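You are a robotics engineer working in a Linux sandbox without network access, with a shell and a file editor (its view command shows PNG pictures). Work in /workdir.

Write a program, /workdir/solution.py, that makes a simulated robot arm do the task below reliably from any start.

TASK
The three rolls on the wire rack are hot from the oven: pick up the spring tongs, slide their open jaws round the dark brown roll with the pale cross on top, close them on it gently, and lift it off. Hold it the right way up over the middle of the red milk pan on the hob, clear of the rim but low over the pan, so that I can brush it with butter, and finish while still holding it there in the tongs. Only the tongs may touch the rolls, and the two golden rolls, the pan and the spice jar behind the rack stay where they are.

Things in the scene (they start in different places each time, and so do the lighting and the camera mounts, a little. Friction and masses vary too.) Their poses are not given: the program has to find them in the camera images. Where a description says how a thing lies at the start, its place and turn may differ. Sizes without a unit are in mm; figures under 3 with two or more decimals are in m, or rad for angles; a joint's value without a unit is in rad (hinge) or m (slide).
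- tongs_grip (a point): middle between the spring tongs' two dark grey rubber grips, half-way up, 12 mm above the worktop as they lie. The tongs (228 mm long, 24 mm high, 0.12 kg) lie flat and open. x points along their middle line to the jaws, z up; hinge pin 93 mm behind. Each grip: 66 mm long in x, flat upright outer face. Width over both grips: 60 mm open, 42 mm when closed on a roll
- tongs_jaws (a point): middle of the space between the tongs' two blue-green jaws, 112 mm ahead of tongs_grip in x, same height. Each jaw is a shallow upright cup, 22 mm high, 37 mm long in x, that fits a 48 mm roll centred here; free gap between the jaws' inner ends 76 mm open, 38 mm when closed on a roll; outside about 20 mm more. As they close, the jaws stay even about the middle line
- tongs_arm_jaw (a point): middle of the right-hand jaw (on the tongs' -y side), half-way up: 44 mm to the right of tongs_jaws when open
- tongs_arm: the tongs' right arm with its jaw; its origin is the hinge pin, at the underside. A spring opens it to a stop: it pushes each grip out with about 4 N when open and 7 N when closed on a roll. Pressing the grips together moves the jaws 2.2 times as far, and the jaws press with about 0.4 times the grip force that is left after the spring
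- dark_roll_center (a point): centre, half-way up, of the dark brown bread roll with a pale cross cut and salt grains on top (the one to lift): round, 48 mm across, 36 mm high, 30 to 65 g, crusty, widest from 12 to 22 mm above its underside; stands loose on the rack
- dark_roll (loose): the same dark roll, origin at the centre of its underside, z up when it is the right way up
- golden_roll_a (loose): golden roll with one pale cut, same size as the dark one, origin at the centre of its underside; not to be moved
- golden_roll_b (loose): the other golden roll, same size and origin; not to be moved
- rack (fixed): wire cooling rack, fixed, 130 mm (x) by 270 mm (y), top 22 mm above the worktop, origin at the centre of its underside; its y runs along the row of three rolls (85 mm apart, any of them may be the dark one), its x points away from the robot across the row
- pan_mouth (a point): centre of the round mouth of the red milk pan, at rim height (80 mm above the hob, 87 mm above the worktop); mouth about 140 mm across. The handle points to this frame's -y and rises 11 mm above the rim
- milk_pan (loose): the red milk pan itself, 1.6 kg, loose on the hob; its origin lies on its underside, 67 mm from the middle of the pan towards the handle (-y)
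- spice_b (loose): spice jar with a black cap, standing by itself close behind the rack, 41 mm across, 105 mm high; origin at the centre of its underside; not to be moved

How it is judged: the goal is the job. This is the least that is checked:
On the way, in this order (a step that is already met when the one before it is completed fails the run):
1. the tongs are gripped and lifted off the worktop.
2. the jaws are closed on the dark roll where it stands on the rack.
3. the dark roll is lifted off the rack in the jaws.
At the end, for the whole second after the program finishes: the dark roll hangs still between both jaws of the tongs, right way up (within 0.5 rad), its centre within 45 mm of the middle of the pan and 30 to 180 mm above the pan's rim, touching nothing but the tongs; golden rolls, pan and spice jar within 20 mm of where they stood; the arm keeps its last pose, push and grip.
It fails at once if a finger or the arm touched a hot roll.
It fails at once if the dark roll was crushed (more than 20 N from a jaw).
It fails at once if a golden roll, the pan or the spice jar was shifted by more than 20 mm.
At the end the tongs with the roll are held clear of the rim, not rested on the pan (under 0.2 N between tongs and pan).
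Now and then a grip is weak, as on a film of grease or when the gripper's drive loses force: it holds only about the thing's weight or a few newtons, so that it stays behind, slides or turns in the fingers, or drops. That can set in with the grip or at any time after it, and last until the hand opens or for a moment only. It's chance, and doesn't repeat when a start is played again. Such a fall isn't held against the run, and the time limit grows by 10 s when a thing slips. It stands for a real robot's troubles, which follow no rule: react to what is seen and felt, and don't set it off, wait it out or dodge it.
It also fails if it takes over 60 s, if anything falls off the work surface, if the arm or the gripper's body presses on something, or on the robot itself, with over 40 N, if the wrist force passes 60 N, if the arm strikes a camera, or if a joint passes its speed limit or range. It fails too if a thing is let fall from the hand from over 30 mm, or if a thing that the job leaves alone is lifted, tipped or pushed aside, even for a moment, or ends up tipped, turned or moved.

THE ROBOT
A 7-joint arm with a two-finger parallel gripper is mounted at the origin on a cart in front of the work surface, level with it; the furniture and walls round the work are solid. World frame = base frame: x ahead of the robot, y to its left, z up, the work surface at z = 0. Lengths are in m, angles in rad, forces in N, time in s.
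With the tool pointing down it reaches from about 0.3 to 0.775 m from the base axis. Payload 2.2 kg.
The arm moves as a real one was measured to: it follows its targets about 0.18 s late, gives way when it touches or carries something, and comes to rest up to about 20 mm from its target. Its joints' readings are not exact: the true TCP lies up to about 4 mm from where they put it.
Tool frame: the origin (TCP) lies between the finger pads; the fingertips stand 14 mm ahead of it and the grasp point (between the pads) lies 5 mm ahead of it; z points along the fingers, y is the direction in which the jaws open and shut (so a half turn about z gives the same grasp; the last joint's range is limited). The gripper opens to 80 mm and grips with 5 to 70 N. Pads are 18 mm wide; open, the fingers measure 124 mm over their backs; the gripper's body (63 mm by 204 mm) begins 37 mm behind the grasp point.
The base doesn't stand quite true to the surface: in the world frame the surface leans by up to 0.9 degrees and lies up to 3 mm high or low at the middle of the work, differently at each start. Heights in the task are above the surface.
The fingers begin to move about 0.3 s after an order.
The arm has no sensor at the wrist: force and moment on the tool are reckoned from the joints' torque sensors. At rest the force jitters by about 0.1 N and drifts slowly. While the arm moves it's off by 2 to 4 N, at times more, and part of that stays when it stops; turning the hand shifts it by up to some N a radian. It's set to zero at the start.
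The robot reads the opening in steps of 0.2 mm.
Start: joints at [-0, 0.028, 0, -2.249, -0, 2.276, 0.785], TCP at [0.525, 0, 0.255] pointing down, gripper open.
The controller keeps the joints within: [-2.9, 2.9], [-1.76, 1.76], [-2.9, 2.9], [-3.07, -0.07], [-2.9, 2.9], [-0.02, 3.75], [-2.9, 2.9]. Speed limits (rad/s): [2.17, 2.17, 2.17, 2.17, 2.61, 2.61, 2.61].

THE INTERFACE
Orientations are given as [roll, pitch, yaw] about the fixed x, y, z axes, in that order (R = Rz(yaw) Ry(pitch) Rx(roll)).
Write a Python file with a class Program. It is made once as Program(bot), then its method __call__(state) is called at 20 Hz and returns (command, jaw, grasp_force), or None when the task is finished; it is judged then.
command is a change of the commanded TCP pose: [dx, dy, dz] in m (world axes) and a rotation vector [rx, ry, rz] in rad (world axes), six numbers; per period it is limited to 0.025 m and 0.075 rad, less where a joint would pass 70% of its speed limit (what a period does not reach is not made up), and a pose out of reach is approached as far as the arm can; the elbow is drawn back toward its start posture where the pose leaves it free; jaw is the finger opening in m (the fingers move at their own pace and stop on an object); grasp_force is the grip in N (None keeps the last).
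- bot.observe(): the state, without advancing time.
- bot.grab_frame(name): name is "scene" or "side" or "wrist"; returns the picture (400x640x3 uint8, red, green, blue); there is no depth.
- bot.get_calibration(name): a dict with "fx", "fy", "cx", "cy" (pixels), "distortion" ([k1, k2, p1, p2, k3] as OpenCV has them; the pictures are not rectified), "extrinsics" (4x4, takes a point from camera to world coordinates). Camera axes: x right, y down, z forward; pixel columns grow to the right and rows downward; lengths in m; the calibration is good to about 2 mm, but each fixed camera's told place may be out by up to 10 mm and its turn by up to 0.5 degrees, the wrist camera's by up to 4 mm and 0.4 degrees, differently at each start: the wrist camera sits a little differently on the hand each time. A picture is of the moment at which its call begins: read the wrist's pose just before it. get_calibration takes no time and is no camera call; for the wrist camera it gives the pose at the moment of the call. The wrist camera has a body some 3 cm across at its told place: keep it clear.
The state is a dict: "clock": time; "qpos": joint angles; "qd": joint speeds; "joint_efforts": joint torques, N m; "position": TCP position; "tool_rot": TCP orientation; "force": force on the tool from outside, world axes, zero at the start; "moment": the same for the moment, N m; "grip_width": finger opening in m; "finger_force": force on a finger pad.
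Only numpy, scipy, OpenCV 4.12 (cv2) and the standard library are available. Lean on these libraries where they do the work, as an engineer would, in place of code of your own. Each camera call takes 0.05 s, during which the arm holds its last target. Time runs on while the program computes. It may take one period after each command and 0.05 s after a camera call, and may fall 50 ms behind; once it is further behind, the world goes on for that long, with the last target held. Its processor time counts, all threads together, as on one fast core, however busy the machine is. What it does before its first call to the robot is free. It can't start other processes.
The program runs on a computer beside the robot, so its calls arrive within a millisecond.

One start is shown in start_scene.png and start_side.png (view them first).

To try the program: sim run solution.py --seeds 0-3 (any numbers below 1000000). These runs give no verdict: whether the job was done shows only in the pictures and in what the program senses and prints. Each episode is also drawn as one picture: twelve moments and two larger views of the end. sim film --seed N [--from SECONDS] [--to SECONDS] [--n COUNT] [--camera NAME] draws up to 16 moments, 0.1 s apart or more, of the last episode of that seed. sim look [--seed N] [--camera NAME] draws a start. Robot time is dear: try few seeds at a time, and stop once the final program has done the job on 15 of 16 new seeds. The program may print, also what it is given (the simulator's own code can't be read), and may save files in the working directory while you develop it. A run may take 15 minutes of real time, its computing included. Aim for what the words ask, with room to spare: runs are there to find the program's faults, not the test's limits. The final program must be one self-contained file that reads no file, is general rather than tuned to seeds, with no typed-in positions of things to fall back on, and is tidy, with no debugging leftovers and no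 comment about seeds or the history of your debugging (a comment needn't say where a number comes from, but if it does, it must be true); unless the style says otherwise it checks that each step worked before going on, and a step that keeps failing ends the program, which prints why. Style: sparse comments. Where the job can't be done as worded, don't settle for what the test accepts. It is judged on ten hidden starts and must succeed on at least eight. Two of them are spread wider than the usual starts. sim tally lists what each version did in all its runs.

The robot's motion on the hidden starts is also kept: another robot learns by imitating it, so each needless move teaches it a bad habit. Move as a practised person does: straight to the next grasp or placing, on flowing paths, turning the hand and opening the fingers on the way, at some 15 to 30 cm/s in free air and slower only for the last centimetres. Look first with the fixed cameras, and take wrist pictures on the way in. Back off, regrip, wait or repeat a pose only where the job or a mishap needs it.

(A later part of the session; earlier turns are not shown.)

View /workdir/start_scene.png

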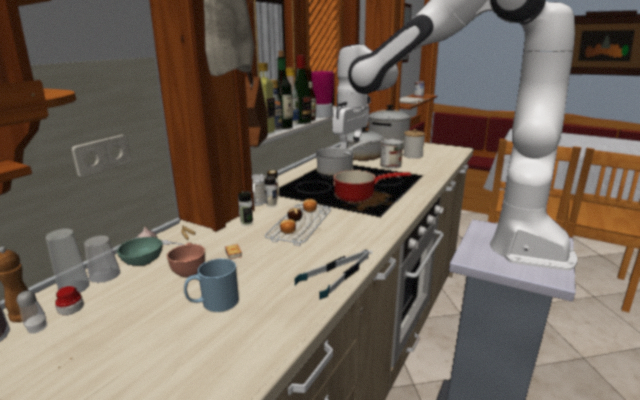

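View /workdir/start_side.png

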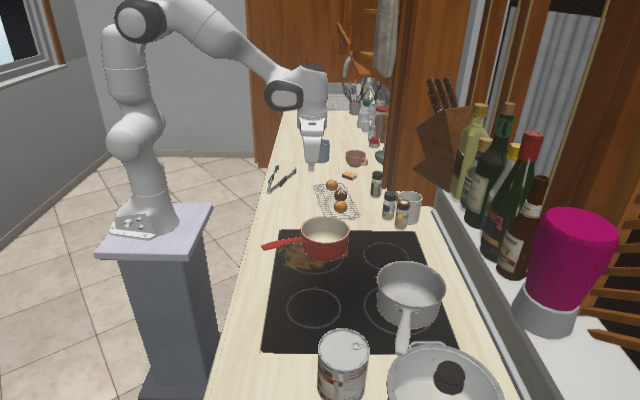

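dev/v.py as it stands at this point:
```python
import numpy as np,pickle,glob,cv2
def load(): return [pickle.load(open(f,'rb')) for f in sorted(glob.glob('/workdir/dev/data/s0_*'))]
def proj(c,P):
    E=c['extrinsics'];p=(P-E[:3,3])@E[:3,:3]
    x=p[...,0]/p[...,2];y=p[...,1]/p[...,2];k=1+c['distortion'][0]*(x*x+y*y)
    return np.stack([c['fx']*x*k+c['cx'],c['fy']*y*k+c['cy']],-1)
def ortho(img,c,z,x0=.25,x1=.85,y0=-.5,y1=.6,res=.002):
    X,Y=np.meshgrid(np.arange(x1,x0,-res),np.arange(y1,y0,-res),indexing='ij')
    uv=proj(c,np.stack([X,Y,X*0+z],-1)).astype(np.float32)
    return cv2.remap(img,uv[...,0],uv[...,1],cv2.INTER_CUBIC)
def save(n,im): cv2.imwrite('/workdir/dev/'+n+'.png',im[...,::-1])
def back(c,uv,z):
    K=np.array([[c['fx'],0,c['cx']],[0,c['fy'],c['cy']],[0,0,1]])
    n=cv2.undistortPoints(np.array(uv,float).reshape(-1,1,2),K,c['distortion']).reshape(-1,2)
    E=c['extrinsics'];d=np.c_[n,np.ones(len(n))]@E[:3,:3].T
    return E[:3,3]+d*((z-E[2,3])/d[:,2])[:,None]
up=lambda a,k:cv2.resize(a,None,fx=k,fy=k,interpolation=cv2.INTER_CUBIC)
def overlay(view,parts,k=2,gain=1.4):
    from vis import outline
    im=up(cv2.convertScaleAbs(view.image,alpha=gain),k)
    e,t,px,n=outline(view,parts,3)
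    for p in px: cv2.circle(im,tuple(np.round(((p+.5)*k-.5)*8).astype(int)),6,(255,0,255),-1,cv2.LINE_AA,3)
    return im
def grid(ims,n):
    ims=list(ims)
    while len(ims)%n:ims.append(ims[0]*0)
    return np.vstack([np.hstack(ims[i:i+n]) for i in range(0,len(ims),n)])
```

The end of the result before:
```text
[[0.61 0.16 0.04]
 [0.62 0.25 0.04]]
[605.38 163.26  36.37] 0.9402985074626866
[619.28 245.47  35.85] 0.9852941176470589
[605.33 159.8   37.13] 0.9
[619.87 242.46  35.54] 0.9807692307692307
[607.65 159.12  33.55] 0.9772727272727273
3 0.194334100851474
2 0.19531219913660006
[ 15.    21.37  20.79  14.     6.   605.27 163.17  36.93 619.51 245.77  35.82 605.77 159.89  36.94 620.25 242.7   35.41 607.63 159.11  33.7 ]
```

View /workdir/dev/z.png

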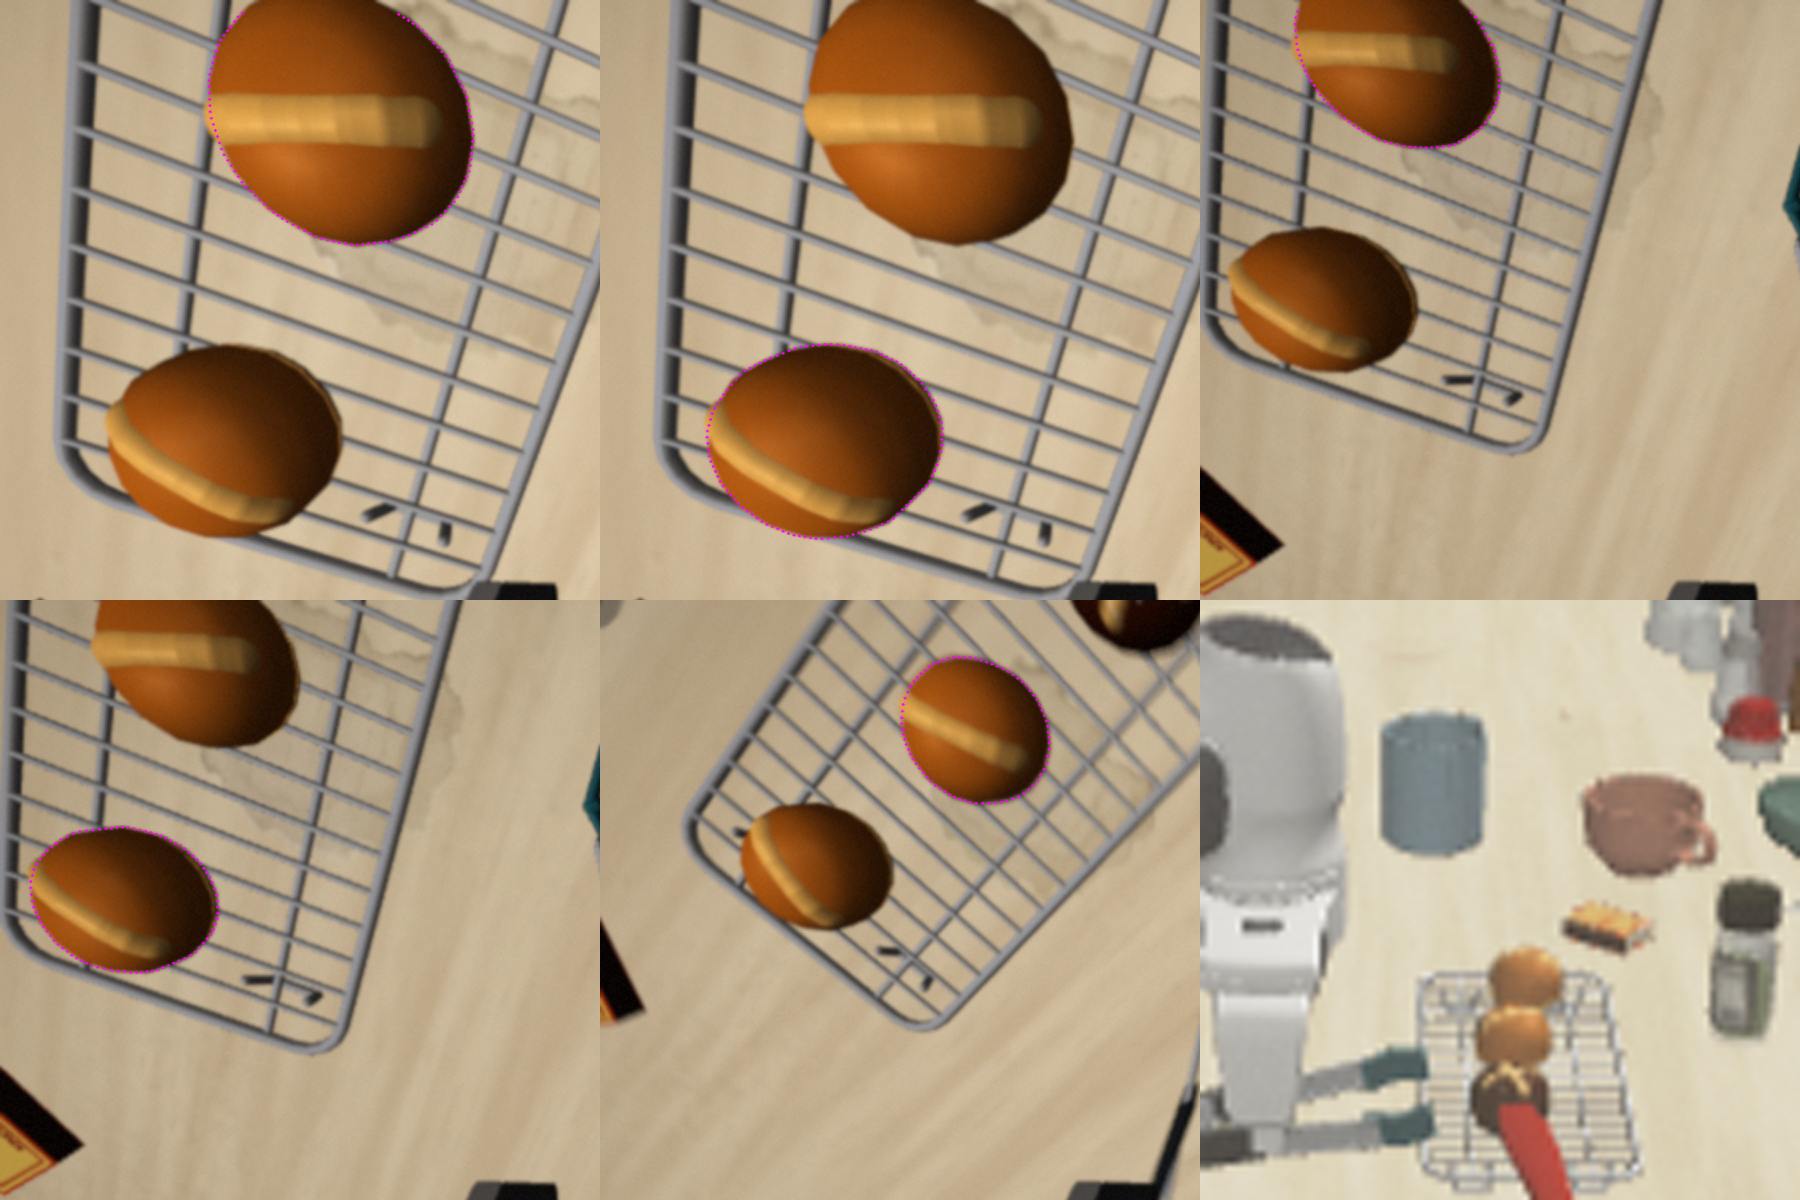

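```bash
cd /workdir/dev; cat > part1.py <<'E'
"""Picks up the spring tongs, takes the dark roll with them and holds it low over the milk pan."""
from collections import deque

import cv2
import numpy as np
from scipy.interpolate import BSpline
from scipy.spatial.transform import Rotation

cv2.setNumThreads(1)

UP = np.array([0.0, 0.0, 1.0])
PERIOD, LAG = 0.05, 0.18
RACK_TOP, ROLL_R, ROLL_MID, TONGS_MID = 0.022, 0.024, 0.018, 0.012
PAN_R, PAN_FOOT, PAN_RIM, HANDLE_TOP = 0.072, 0.007, 0.087, 0.098
HINGE_BACK, JAWS_AHEAD, GRASP_AHEAD = 0.093, 0.112, 0.005


def rot(vec):
    return cv2.Rodrigues(np.array(vec, float))[0]


def turn(angles):
    """A turn about the vertical by angles[2], then a tilt about the world's x and y."""
    return rot([angles[0], angles[1], 0.0]) @ rot(UP * angles[2])


def heading(yaw):
    return np.array([np.cos(yaw), np.sin(yaw), 0.0])


def wrap(angle):
    return (angle + np.pi) % (2 * np.pi) - np.pi


def ring(radius, z, n=20):
    a = np.arange(n) * 2 * np.pi / n
    return np.c_[radius * np.cos(a), radius * np.sin(a), np.full(n, z)]


def plate(a, b, thick, height):
    a, b = np.array(a), np.array(b)
    n = (b - a)[::-1] * [-1, 1] * thick / 2 / np.linalg.norm(b - a)
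    return np.array([[*(p + s * n), z * height / 2] for p in (a, b) for s in (-1, 1) for z in (-1, 1)])


# Shapes as convex parts, in mm, fitted to wrist pictures. An arm is: strip, grip, two jaw plates.
ARM = 1e-3 * np.array([plate((0, 4.6), (188.0, 43.6), 3.2, 18.2), plate((58.9, 23.3), (123.2, 28.8), 6.5, 19.7),
                       plate((183.2, 37.0), (201.6, 46.6), 3.4, 20.1), plate((201.6, 46.6), (221.2, 40.3), 3.4, 20.1)])
HINGE = 1e-3 * np.vstack([ring(8.4, z, 12) for z in (-11.3, 11.3)])
ROLL = 1e-3 * np.vstack([ring(r, z - 18) for r, z in
                         ((15, 0), (21.4, 5), (23.8, 12), (23.8, 22), (20.8, 29), (14, 34), (6, 36))])
FINGERTIPS = [1e-3 * np.array(p) for p in (
    [[6.9, -13.9, 14], [6.6, 1.2, 14], [1.4, 3.2, 5], [-7.9, 1.6, -4], [-8.1, -6.2, -4], [9.3, -12.8, -4]],
    [[6.4, 1.0, 14], [7.2, 17.0, 14], [10.6, 13.7, -4], [-7.8, 7.8, -4], [-7.3, 0.1, -4], [-1.3, -3.9, 5],
     [5.8, -5.2, 5]])]
FINGER_STEM = 1e-3 * np.array([[x, y, z] for x in (-12, 12) for y, z in ((7, -4), (17, -4), (12, -40), (30, -40))])


def tongs_parts(pose, closing=0.0):
    arm = ARM @ rot(-UP * closing).T
    R = turn(pose[3:6])
    return [(part - [HINGE_BACK, 0, 0]) @ R.T + pose[:3] for part in (*arm, *(arm * [1, -1, 1]), HINGE)]


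def roll_parts(centre):
    return [ROLL + centre]


class View:
    """A picture and the camera that took it."""

    def __init__(self, image, cal):
        self.image = image
        self.f, self.c, self.k1 = np.array([cal["fx"], cal["fy"]]), np.array([cal["cx"], cal["cy"]]), cal["distortion"][0]
        self.R, self.eye = cal["extrinsics"][:3, :3], cal["extrinsics"][:3, 3]
        self.hidden = np.zeros(image.shape[:2], np.uint8)
        self._colours = None

    def project(self, points):
        p = (points - self.eye) @ self.R
        xy = p[..., :2] / np.maximum(p[..., 2:], 0.01)
        r2 = np.minimum((xy * xy).sum(-1, keepdims=True), 3.0)
        return xy * (1 + self.k1 * r2) * self.f + self.c

    def cover(self, mask, part):
        hull = cv2.convexHull(np.round(self.project(part) * 8).astype(np.int32))
        cv2.fillConvexPoly(mask, hull, 1, shift=3)

    def sees(self, points):
        uv = self.project(points).reshape(1, -1, 2).astype(np.float32)
        blind = cv2.remap(self.hidden, uv, None, cv2.INTER_NEAREST, borderValue=1)
        return 1 - blind.mean()

    def channel(self, *weights):
        return cv2.transform(self.image.astype(np.float32), np.float32([weights]))

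    def plan(self, grid):
        """The picture laid on a grid of world points, divided by the worktop's colour, and where it is valid."""
        uv = self.project(grid).astype(np.float32)
        valid = cv2.remap(self.hidden, uv, None, cv2.INTER_NEAREST, borderValue=1) == 0
        rgb = cv2.remap(self.image, uv, None, cv2.INTER_LINEAR) / self.worktop
        rgb[~valid] = 1.0
        return rgb, valid

    @property
    def worktop(self):
        if self._colours is None:
            uv = self.project(make_grid(WORK_MIDDLE, (0.25, 0.45), 0.0, 0.015)).astype(np.float32)
            valid = cv2.remap(self.hidden, uv, None, cv2.INTER_NEAREST, borderValue=1) == 0
            px = cv2.remap(self.image, uv, None, cv2.INTER_NEAREST)[valid] if valid.sum() > 20 else self.image[::9, ::9]
            px = px.reshape(-1, 3)[np.argsort(px.reshape(-1, 3).sum(1))]
            self._colours = np.maximum(px[int(0.6 * len(px)):int(0.9 * len(px))].mean(0), 1).astype(np.float32)
        return self._colours


class WristView(View):
    def __init__(self, image, cal, state, mount):
        super().__init__(image, cal)
        self.tcp, self.q, self.width = state["position"], state["qpos"], state["grip_width"]
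        self.tool = Rotation.from_euler("xyz", state["tool_rot"]).as_matrix()
        self.eye = self.eye + self.tool @ mount

    def fingers(self, shapes):
        return [self.tcp + (part + [0, side * self.width / 2, 0]) @ self.tool.T for side, part in zip((-1, 1), shapes)]

    def hide_hand(self):
        for part in self.fingers(FINGERTIPS) + self.fingers([FINGER_STEM * [1, -1, 1], FINGER_STEM]):
            self.cover(self.hidden, part)
        self.cover(self.hidden, self.tcp + 1e-3 * np.array(
            [[x, y, -29] for x in (-30, 19) for y in (-100, 100)]) @ self.tool.T)
        self.hidden = cv2.dilate(self.hidden, np.ones((7, 7), np.uint8))
        return self


# ---------------------------------------------------------------- silhouette fitting

def outline(view, parts, step=5.0):
    """Samples on the visible silhouette: vertex pairs, blend between them, pixel, outward normal."""
    uv = view.project(np.vstack(parts))
    cover = view.hidden.copy()
    first, ends = 0, []
    for part in parts:
        hull = first + cv2.convexHull(uv[first:first + len(part)].astype(np.float32), returnPoints=False)[:, 0]
        cv2.fillConvexPoly(cover, np.round(uv[hull] * 8).astype(np.int32), 1, shift=3)
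        ends.append(np.c_[hull, np.roll(hull, -1)])
        first += len(part)
    ends = np.vstack(ends)
    along = uv[ends[:, 1]] - uv[ends[:, 0]]
    length = np.linalg.norm(along, axis=1) + 1e-9
    count = np.clip(np.round(length / step), 1, 60).astype(int)
    edge = np.repeat(np.arange(len(ends)), count)
    t = ((np.arange(len(edge)) - (np.cumsum(count) - count)[edge] + 0.5) / count[edge])[:, None]
    px = uv[ends[edge, 0]] + t * along[edge]
    normal = along[edge, ::-1] * [1, -1] / length[edge, None]
    out = np.round(px + 2.5 * normal).astype(int)
    ok = (out > 3).all(1) & (out < np.array(cover.shape[::-1]) - 4).all(1) & (length[edge] > 1.5)
    ok[ok] = cover[out[ok, 1], out[ok, 0]] == 0
    return ends[edge[ok]], t[ok], px[ok], normal[ok]


def fit(view, channel, model, start, sigma, reaches):
    """Moves a model's silhouette onto edges where the channel rises outward.
    Returns the parameters, their covariance and the share of the silhouette that found its edge."""
    p, prior = np.array(start, float), np.diag(np.array(sigma, float) ** -2)
    for reach in reaches:
        parts = model(p)
        ends, t, px, normal = outline(view, parts)
        if len(px) < 12:
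            return p, np.linalg.inv(prior), 0.0
        s = np.arange(-reach - 1, reach + 1.1, 0.5)
        line = cv2.remap(channel, np.float32(px[:, None] + s[:, None] * normal[:, None]), None, cv2.INTER_LINEAR,
                         borderMode=cv2.BORDER_REPLICATE)
        rise, s = line[:, 4:] - line[:, :-4], s[2:-2]
        best = np.argmax(rise * np.exp(-0.5 * (s / reach) ** 2), 1)
        peak = rise[np.arange(len(px)), best]
        near = np.maximum(rise - 0.5 * peak[:, None], 0) * (abs(s - s[best, None]) < 2.6)
        miss, found = (near * s).sum(1) / (near.sum(1) + 1e-9), peak > 5
        uv = view.project(np.array([np.vstack(model(p + d)) for d in 1e-4 * np.eye(len(p))]))
        d = (uv - view.project(np.vstack(parts))) / 1e-4
        J = ((d[:, ends[:, 0]] * (1 - t) + d[:, ends[:, 1]] * t) * normal).sum(-1).T
        step = np.zeros(len(p))
        for scale in (0.6 * reach, 0.3 * reach, 0.25 * reach):
            w = found / (1 + ((miss - J @ step) / max(scale, 1.0)) ** 2) ** 2 / 6.0
            info = J.T * w @ J + prior
            step = np.linalg.solve(info, J.T @ (w * miss) + prior @ (start - p))
        p += step
    return p, np.linalg.inv(info), np.mean(found & (abs(miss - J @ step) < 1.5))


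def find_mount(view):
    """How far the wrist camera sits from its told place, from the fingertips in its picture."""
    shift, _, quality = fit(view, view.channel(0.33, 0.33, 0.33), lambda p: view.fingers([f - p for f in FINGERTIPS]),
                            np.zeros(3), [0.004] * 3, (16, 12, 8, 4, 2))
    return shift if quality > 0.5 else np.zeros(3)


# ---------------------------------------------------------------- coarse search

WORK_MIDDLE, WORK_HALF = (0.54, 0.05), (0.27, 0.55)  # the worktop within the arm's reach
CELL = 0.004


def make_grid(centre, half, z, cell=CELL):
    x, y = (c + cell * np.arange(-round(h / cell), round(h / cell) + 1) for c, h in zip(centre, half))
    return np.stack(np.broadcast_arrays(x[:, None], y[None, :], z), -1)


def disc(radius):
    n = 2 * round(radius / CELL) + 1
    return cv2.getStructuringElement(cv2.MORPH_ELLIPSE, (n, n))


def mean_in(image, radius):
    return cv2.filter2D(image, -1, disc(radius) / np.float32(disc(radius).sum()))


def ramp(x, low, high):
    return np.clip((x - low) / (high - low), 0, 1).astype(np.float32)


def peak_of(score):
    return np.unravel_index(np.argmax(score), score.shape)


def tongs_scores(view, grid, yaws):
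    rgb, _ = view.plan(grid)
    light = np.minimum(rgb.mean(-1), 1.0)
    thin = cv2.morphologyEx(light, cv2.MORPH_BLACKHAT, disc(0.03))
    dark = ramp(thin, 0.08, 0.5) * (1 - ramp(rgb[..., 0] - rgb[..., 2], 0.03, 0.1)) - 0.5 * (1 - light - thin)
    sight = grid.mean((0, 1)) - view.eye
    scores = []
    for yaw in yaws:
        shape = np.zeros((85, 85), np.uint8)
        for part in tongs_parts(np.array([0, 0, 0, 0, 0, yaw])):
            flat = part[:, :2] - part[:, 2:] * sight[:2] / sight[2]
            cv2.fillConvexPoly(shape, cv2.convexHull(np.int32((flat[:, ::-1] / CELL + 42) * 8)), 1, shift=3)
        inside = cv2.GaussianBlur(np.float32(shape), (0, 0), 0.8)
        around = np.float32(cv2.dilate(shape, disc(0.02)) - cv2.dilate(shape, disc(0.008)))
        scores.append(cv2.filter2D(dark, -1, inside / inside.sum() - around / around.sum(), borderType=0))
    return np.array(scores)


def search_tongs(views, centre, half, yaws):
    """Best place and yaw for the tongs' outline, and its score. The views need agree only roughly."""
    grid = make_grid(centre, half, TONGS_MID)
    scores = [tongs_scores(view, grid, yaws) for view in views]
    k, i, j = peak_of(sum(np.array([cv2.dilate(s, np.ones((7, 7))) for s in score]) + 0.1 * score for score in scores))
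    return np.r_[grid[i, j], 0, 0, yaws[k]], max(s[k, max(i - 3, 0):i + 4, max(j - 3, 0):j + 4].max() for s in scores)


def roll_scores(view, grid):
    """How much each place looks like the dark roll and like a golden one, and whether it is in view."""
    rgb, valid = view.plan(grid)
    r, g, b = rgb.transpose(2, 0, 1)
    golden = ramp((r - b) / (r + 0.05), 0.25, 0.45) * ramp(r, 0.35, 0.55) * ramp((g - b) / (r + 0.05), 0.06, 0.13)
    dark = ramp(-r, -0.65, -0.45) * ramp((r - b) / (r + 0.05), 0.05, 0.18) * ramp(g / (r + 0.05), 0.1, 0.25)
    return [mean_in(m, 0.02) - 1.5 * np.maximum(mean_in(m, 0.055) - 0.25, 0) for m in (dark, golden)] + [valid]


def search_rolls(views):
    """The dark roll and the two golden ones, as the best three that stand in a row."""
    grid = make_grid(WORK_MIDDLE, WORK_HALF, RACK_TOP + ROLL_MID)
    scores = [roll_scores(view, grid) for view in views]
    found = []
    for kind, count in ((0, 4), (1, 5)):
        a, b = (np.maximum(cv2.GaussianBlur(s[kind], (0, 0), 1.5), 0) for s in scores)
        score, peaks = np.sqrt(a * b) + 0.15 * (a + b), []
        for _ in range(count):
            i, j = peak_of(score)
            peaks.append((score[i, j], grid[i, j]))
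            cv2.circle(score, (int(j), int(i)), round(0.06 / CELL), 0, -1)
        found.append(peaks)
    rows = []
    for dark in found[0]:
        for n, a in enumerate(found[1]):
            for b in found[1][:n]:
                row = np.array(sorted((r[1] for r in (dark, a, b)), key=lambda p: p[1]))
                gaps = np.diff(row, axis=0)
                misfit = np.maximum(abs(gaps[:, 1] - 0.085) - 0.02, 0).sum() + np.maximum(abs(gaps[:, 0]) - 0.07, 0).sum()
                rows.append((dark[0] + a[0] + b[0] - 15 * misfit, [dark[1], a[1], b[1]]))
    score, rolls = max(rows, key=lambda row: row[0])
    return rolls, score


def redness(view, grid):
    r, g, b = view.plan(grid)[0].transpose(2, 0, 1)
    return ramp((r - g) / (r + 0.05), 0.22, 0.4) * ramp((b - g) / (r + 0.05), -0.16, -0.08) * ramp(r, 0.12, 0.2)


def search_pan(views):
    """Centre of the pan's mouth, the handle's direction, and the match's score."""
    middle = (PAN_FOOT + PAN_RIM) / 2
    grid = make_grid(WORK_MIDDLE, (WORK_HALF[0] + 0.08, WORK_HALF[1] + 0.08), middle)
    across, along, scores = np.zeros((3, 3)), np.zeros(3), []
    for view in views:
        red = redness(view, grid)
        i, j = peak_of(mean_in(red, 0.06))
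        sight = grid[i, j] - view.eye
        wall, mouth = np.zeros((2, 121, 121), np.uint8)
        top, foot = (np.int32(((ring(r, 0, 32)[:, :2] - (z - middle) * sight[:2] / sight[2])[:, ::-1] / CELL + 60) * 8)
                     for r, z in ((PAN_R, PAN_RIM), (PAN_R - 0.006, PAN_FOOT + 0.005)))
        cv2.fillConvexPoly(wall, cv2.convexHull(np.vstack([top, foot])), 1, shift=3)
        cv2.fillConvexPoly(mouth, top, 1, shift=3)
        kernel = 2.0 * (wall > mouth) - cv2.dilate(wall, disc(0.03))
        score = cv2.filter2D(red, -1, np.float32(kernel / (wall > mouth).sum()), borderType=0)
        ray = grid[peak_of(score)] - view.eye
        normal = np.eye(3) - np.outer(ray, ray) / (ray @ ray)
        across, along = across + normal, along + normal @ view.eye
        scores.append(score.max())
    centre = np.linalg.solve(across + 0.3 * np.outer(UP, UP), along + 0.3 * middle * UP)
    centre[2] = PAN_RIM
    yaws = np.arange(0, 2 * np.pi, 0.07)
    spokes = centre + np.array([np.outer(np.linspace(0.11, 0.2, 12), heading(yaw)) for yaw in yaws])
    seen = [cv2.blur(redness(view, spokes).mean(1), (1, 3)).ravel() for view in views]
    return centre, yaws[np.argmax(np.prod(np.array(seen) + 0.2, 0))], min(scores)
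E
cat > tc.py <<'E'
from v import load,save,grid as G,up,ortho
from part1 import *
import time
np.set_printoptions(precision=3,suppress=True,linewidth=200)
D=load();ims=[]
for n,d in enumerate(D):
  t0=time.process_time();V=[View(*d[k]) for k in('scene','side')]
  T,ts=search_tongs(V,(0.52,0.2),(0.27,0.4),np.arange(0,2*np.pi,np.pi/18));t1=time.process_time()
  Rl,rs=search_rolls(V);t2=time.process_time();c,h,ps=search_pan(V);t3=time.process_time()
  w=WristView(*d['wrist'],d['state'],np.zeros(3));m=find_mount(w);w=WristView(*d['wrist'],d['state'],m).hide_hand()
  print(n,T[[0,1,5]],'%.2f'%ts,Rl[0][:2],'%.2f'%rs,c[:2],'%.2f %.2f'%(h,ps),np.diff([t0,t1,t2,t3,time.process_time()]))
  row=[]
  for v,box in ((V[0],(130,330,200,440)),(V[1],(120,320,220,460)),(w,(0,400,0,640))):
    im=cv2.convertScaleAbs(v.image,alpha=1.1);im[v.hidden>0]//=2
    for P,col in [(np.vstack(tongs_parts(T)),(0,0,255)),(ring(.024,0)+Rl[0],(255,0,255)),(ring(.024,0)+Rl[1],(0,160,0)),(ring(.024,0)+Rl[2],(0,160,0)),(ring(.072,0,40)+c,(0,255,255)),(c+np.outer(np.linspace(.07,.2,12),heading(h)),(0,255,255))]:
      for p in v.project(P):cv2.circle(im,tuple(np.round(p).astype(int)),2 if v is w else 0,col,-1)
    im=im[box[0]:box[1],box[2]:box[3]];row.append(cv2.resize(im,(int(im.shape[1]*220/im.shape[0]),220),interpolation=cv2.INTER_AREA))
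  ims.append(cv2.putText(np.hstack(row),str(n),(5,20),0,.7,(255,0,0),2))
for k in range(0,len(ims),20):save('c%d'%(k//20),G(ims[k:k+20],2))
E
OMP_NUM_THREADS=1 python3 tc.py
```

View /workdir/dev/c0.png

View /workdir/dev/c1.png

```text
0 [0.456 0.428 4.014] 0.72 [0.632 0.242] 3.04 [ 0.605 -0.221] 3.85 0.74 [1.011 0.075 0.088 0.008]
1 [0.46  0.34  0.698] 0.63 [0.608 0.214] 2.71 [ 0.606 -0.191] 2.80 0.76 [0.912 0.073 0.084 0.008]
2 [0.44  0.396 1.222] 0.71 [0.636 0.258] 2.77 [ 0.632 -0.166] 4.41 0.76 [0.943 0.077 0.085 0.007]
3 [0.476 0.332 1.222] 0.79 [0.648 0.274] 2.55 [ 0.539 -0.215] 2.17 0.75 [0.927 0.078 0.089 0.007]
4 [0.452 0.364 4.887] 0.63 [0.68 0.15] 3.12 [ 0.613 -0.301] 3.64 0.74 [0.886 0.076 0.095 0.007]
5 [0.456 0.216 2.094] 0.66 [0.616 0.03 ] 2.97 [ 0.631 -0.181] 3.50 0.75 [1.083 0.089 0.096 0.007]
6 [0.404 0.324 1.571] 0.62 [0.616 0.246] 2.66 [ 0.599 -0.3  ] 4.34 0.76 [0.898 0.075 0.087 0.007]
7 [0.436 0.388 0.349] 0.64 [0.656 0.126] 2.88 [ 0.566 -0.316] 1.61 0.74 [0.925 0.083 0.092 0.007]
8 [0.452 0.364 1.92 ] 0.59 [0.66  0.154] 3.04 [ 0.557 -0.145] 4.69 0.71 [0.912 0.082 0.093 0.007]
9 [0.468 0.24  2.094] 0.56 [0.592 0.246] 2.68 [ 0.607 -0.212] 2.52 0.66 [0.915 0.082 0.093 0.008]
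10 [0.428 0.352 5.236] 0.53 [0.648 0.234] 2.51 [ 0.535 -0.195] 3.50 0.24 [0.884 0.075 0.087 0.008]
11 [0.444 0.34  0.873] 0.75 [0.608 0.19 ] 2.81 [ 0.53  -0.121] 0.14 0.57 [0.88  0.075 0.087 0.008]
12 [0.4   0.252 5.061] 0.51 [0.592 0.102] 2.69 [ 0.639 -0.218] 1.75 0.75 [0.865 0.073 0.085 0.007]
13 [0.472 0.372 1.745] 0.62 [0.644 0.19 ] 3.02 [ 0.571 -0.245] 4.90 0.78 [0.856 0.071 0.083 0.007]
14 [0.428 0.348 4.538] 0.71 [0.648 0.206] 2.39 [ 0.481 -0.16 ] 5.39 0.75 [0.871 0.073 0.085 0.008]
15 [0.492 0.248 1.92 ] 0.60 [0.612 0.23 ] 2.54 [ 0.516 -0.201] 5.46 0.75 [0.871 0.076 0.086 0.008]
16 [0.452 0.304 0.873] 0.70 [0.652 0.106] 2.21 [ 0.53  -0.329] 2.94 0.74 [0.874 0.075 0.087 0.007]
17 [0.456 0.4   5.411] 0.64 [0.588 0.21 ] 2.40 [ 0.556 -0.418] 1.68 0.43 [0.859 0.074 0.083 0.007]
18 [0.472 0.224 1.396] 0.70 [0.668 0.25 ] 2.62 [ 0.534 -0.321] 0.77 0.72 [0.857 0.072 0.084 0.007]
19 [0.452 0.388 0.   ] 0.62 [0.604 0.158] 2.17 [ 0.629 -0.209] 1.61 0.76 [0.851 0.073 0.085 0.007]
20 [0.448 0.424 4.712] 0.67 [0.632 0.09 ] 3.06 [ 0.57  -0.171] 2.03 0.77 [0.866 0.074 0.085 0.007]
21 [0.484 0.404 5.236] 0.60 [0.656 0.198] 2.84 [ 0.629 -0.24 ] 2.80 0.76 [0.881 0.073 0.085 0.007]
22 [0.448 0.376 5.061] 0.68 [0.62  0.262] 2.93 [ 0.492 -0.202] 5.53 0.76 [0.87  0.076 0.087 0.007]
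23 [0.496 0.196 1.92 ] 0.55 [0.632 0.118] 2.19 [ 0.591 -0.223] 0.77 0.73 [0.874 0.072 0.089 0.007]
24 [0.472 0.276 3.84 ] 0.79 [0.632 0.158] 2.32 [ 0.566 -0.237] 1.19 0.75 [0.86  0.074 0.086 0.008]
25 [0.476 0.192 2.094] 0.63 [0.612 0.182] 3.17 [ 0.62 -0.25] 2.31 0.76 [0.874 0.075 0.087 0.007]
26 [0.476 0.296 0.698] 0.69 [0.628 0.246] 2.95 [ 0.547 -0.302] 0.56 0.75 [0.888 0.076 0.087 0.007]
27 [0.46  0.42  5.585] 0.58 [0.62  0.046] 2.88 [ 0.562 -0.211] 0.42 0.76 [0.906 0.08  0.105 0.007]
28 [0.488 0.284 1.571] 0.59 [0.612 0.266] 2.73 [ 0.611 -0.205] 3.64 0.78 [1.05  0.109 0.123 0.013]
29 [0.468 0.296 4.363] 0.68 [0.64  0.062] 2.78 [ 0.539 -0.257] 1.47 0.77 [0.96  0.075 0.101 0.008]
30 [0.488 0.388 3.665] 0.62 [0.632 0.242] 3.04 [ 0.667 -0.188] 2.73 0.77 [0.897 0.076 0.09  0.008]
31 [0.464 0.4   6.109] 0.64 [0.684 0.074] 2.83 [ 0.611 -0.27 ] 2.59 0.69 [0.893 0.074 0.089 0.012]
32 [0.476 0.356 0.698] 0.63 [0.64  0.102] 3.07 [ 0.569 -0.129] 2.38 0.78 [0.874 0.075 0.106 0.012]
33 [0.468 0.396 0.   ] 0.55 [0.648 0.142] 2.62 [ 0.578 -0.19 ] 2.80 0.74 [1.042 0.075 0.086 0.007]
34 [0.456 0.364 1.222] 0.75 [0.664 0.114] 2.34 [ 0.528 -0.414] 1.26 0.70 [0.873 0.073 0.084 0.007]
35 [0.46  0.376 4.712] 0.65 [0.636 0.186] 2.82 [ 0.602 -0.172] 3.85 0.76 [0.86  0.074 0.086 0.007]
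36 [0.484 0.252 4.363] 0.68 [0.624 0.158] 2.24 [ 0.63  -0.196] 2.66 0.76 [0.851 0.073 0.084 0.007]
37 [0.396 0.404 1.222] 0.66 [0.636 0.05 ] 2.84 [ 0.52  -0.202] 1.89 0.77 [0.854 0.073 0.083 0.007]
38 [0.508 0.268 4.712] 0.66 [0.696 0.026] 2.59 [ 0.68  -0.147] 2.87 0.77 [0.854 0.072 0.083 0.007]
39 [0.436 0.208 1.396] 0.69 [0.624 0.13 ] 2.69 [ 0.58  -0.217] 2.17 0.77 [0.836 0.071 0.08  0.006]
```

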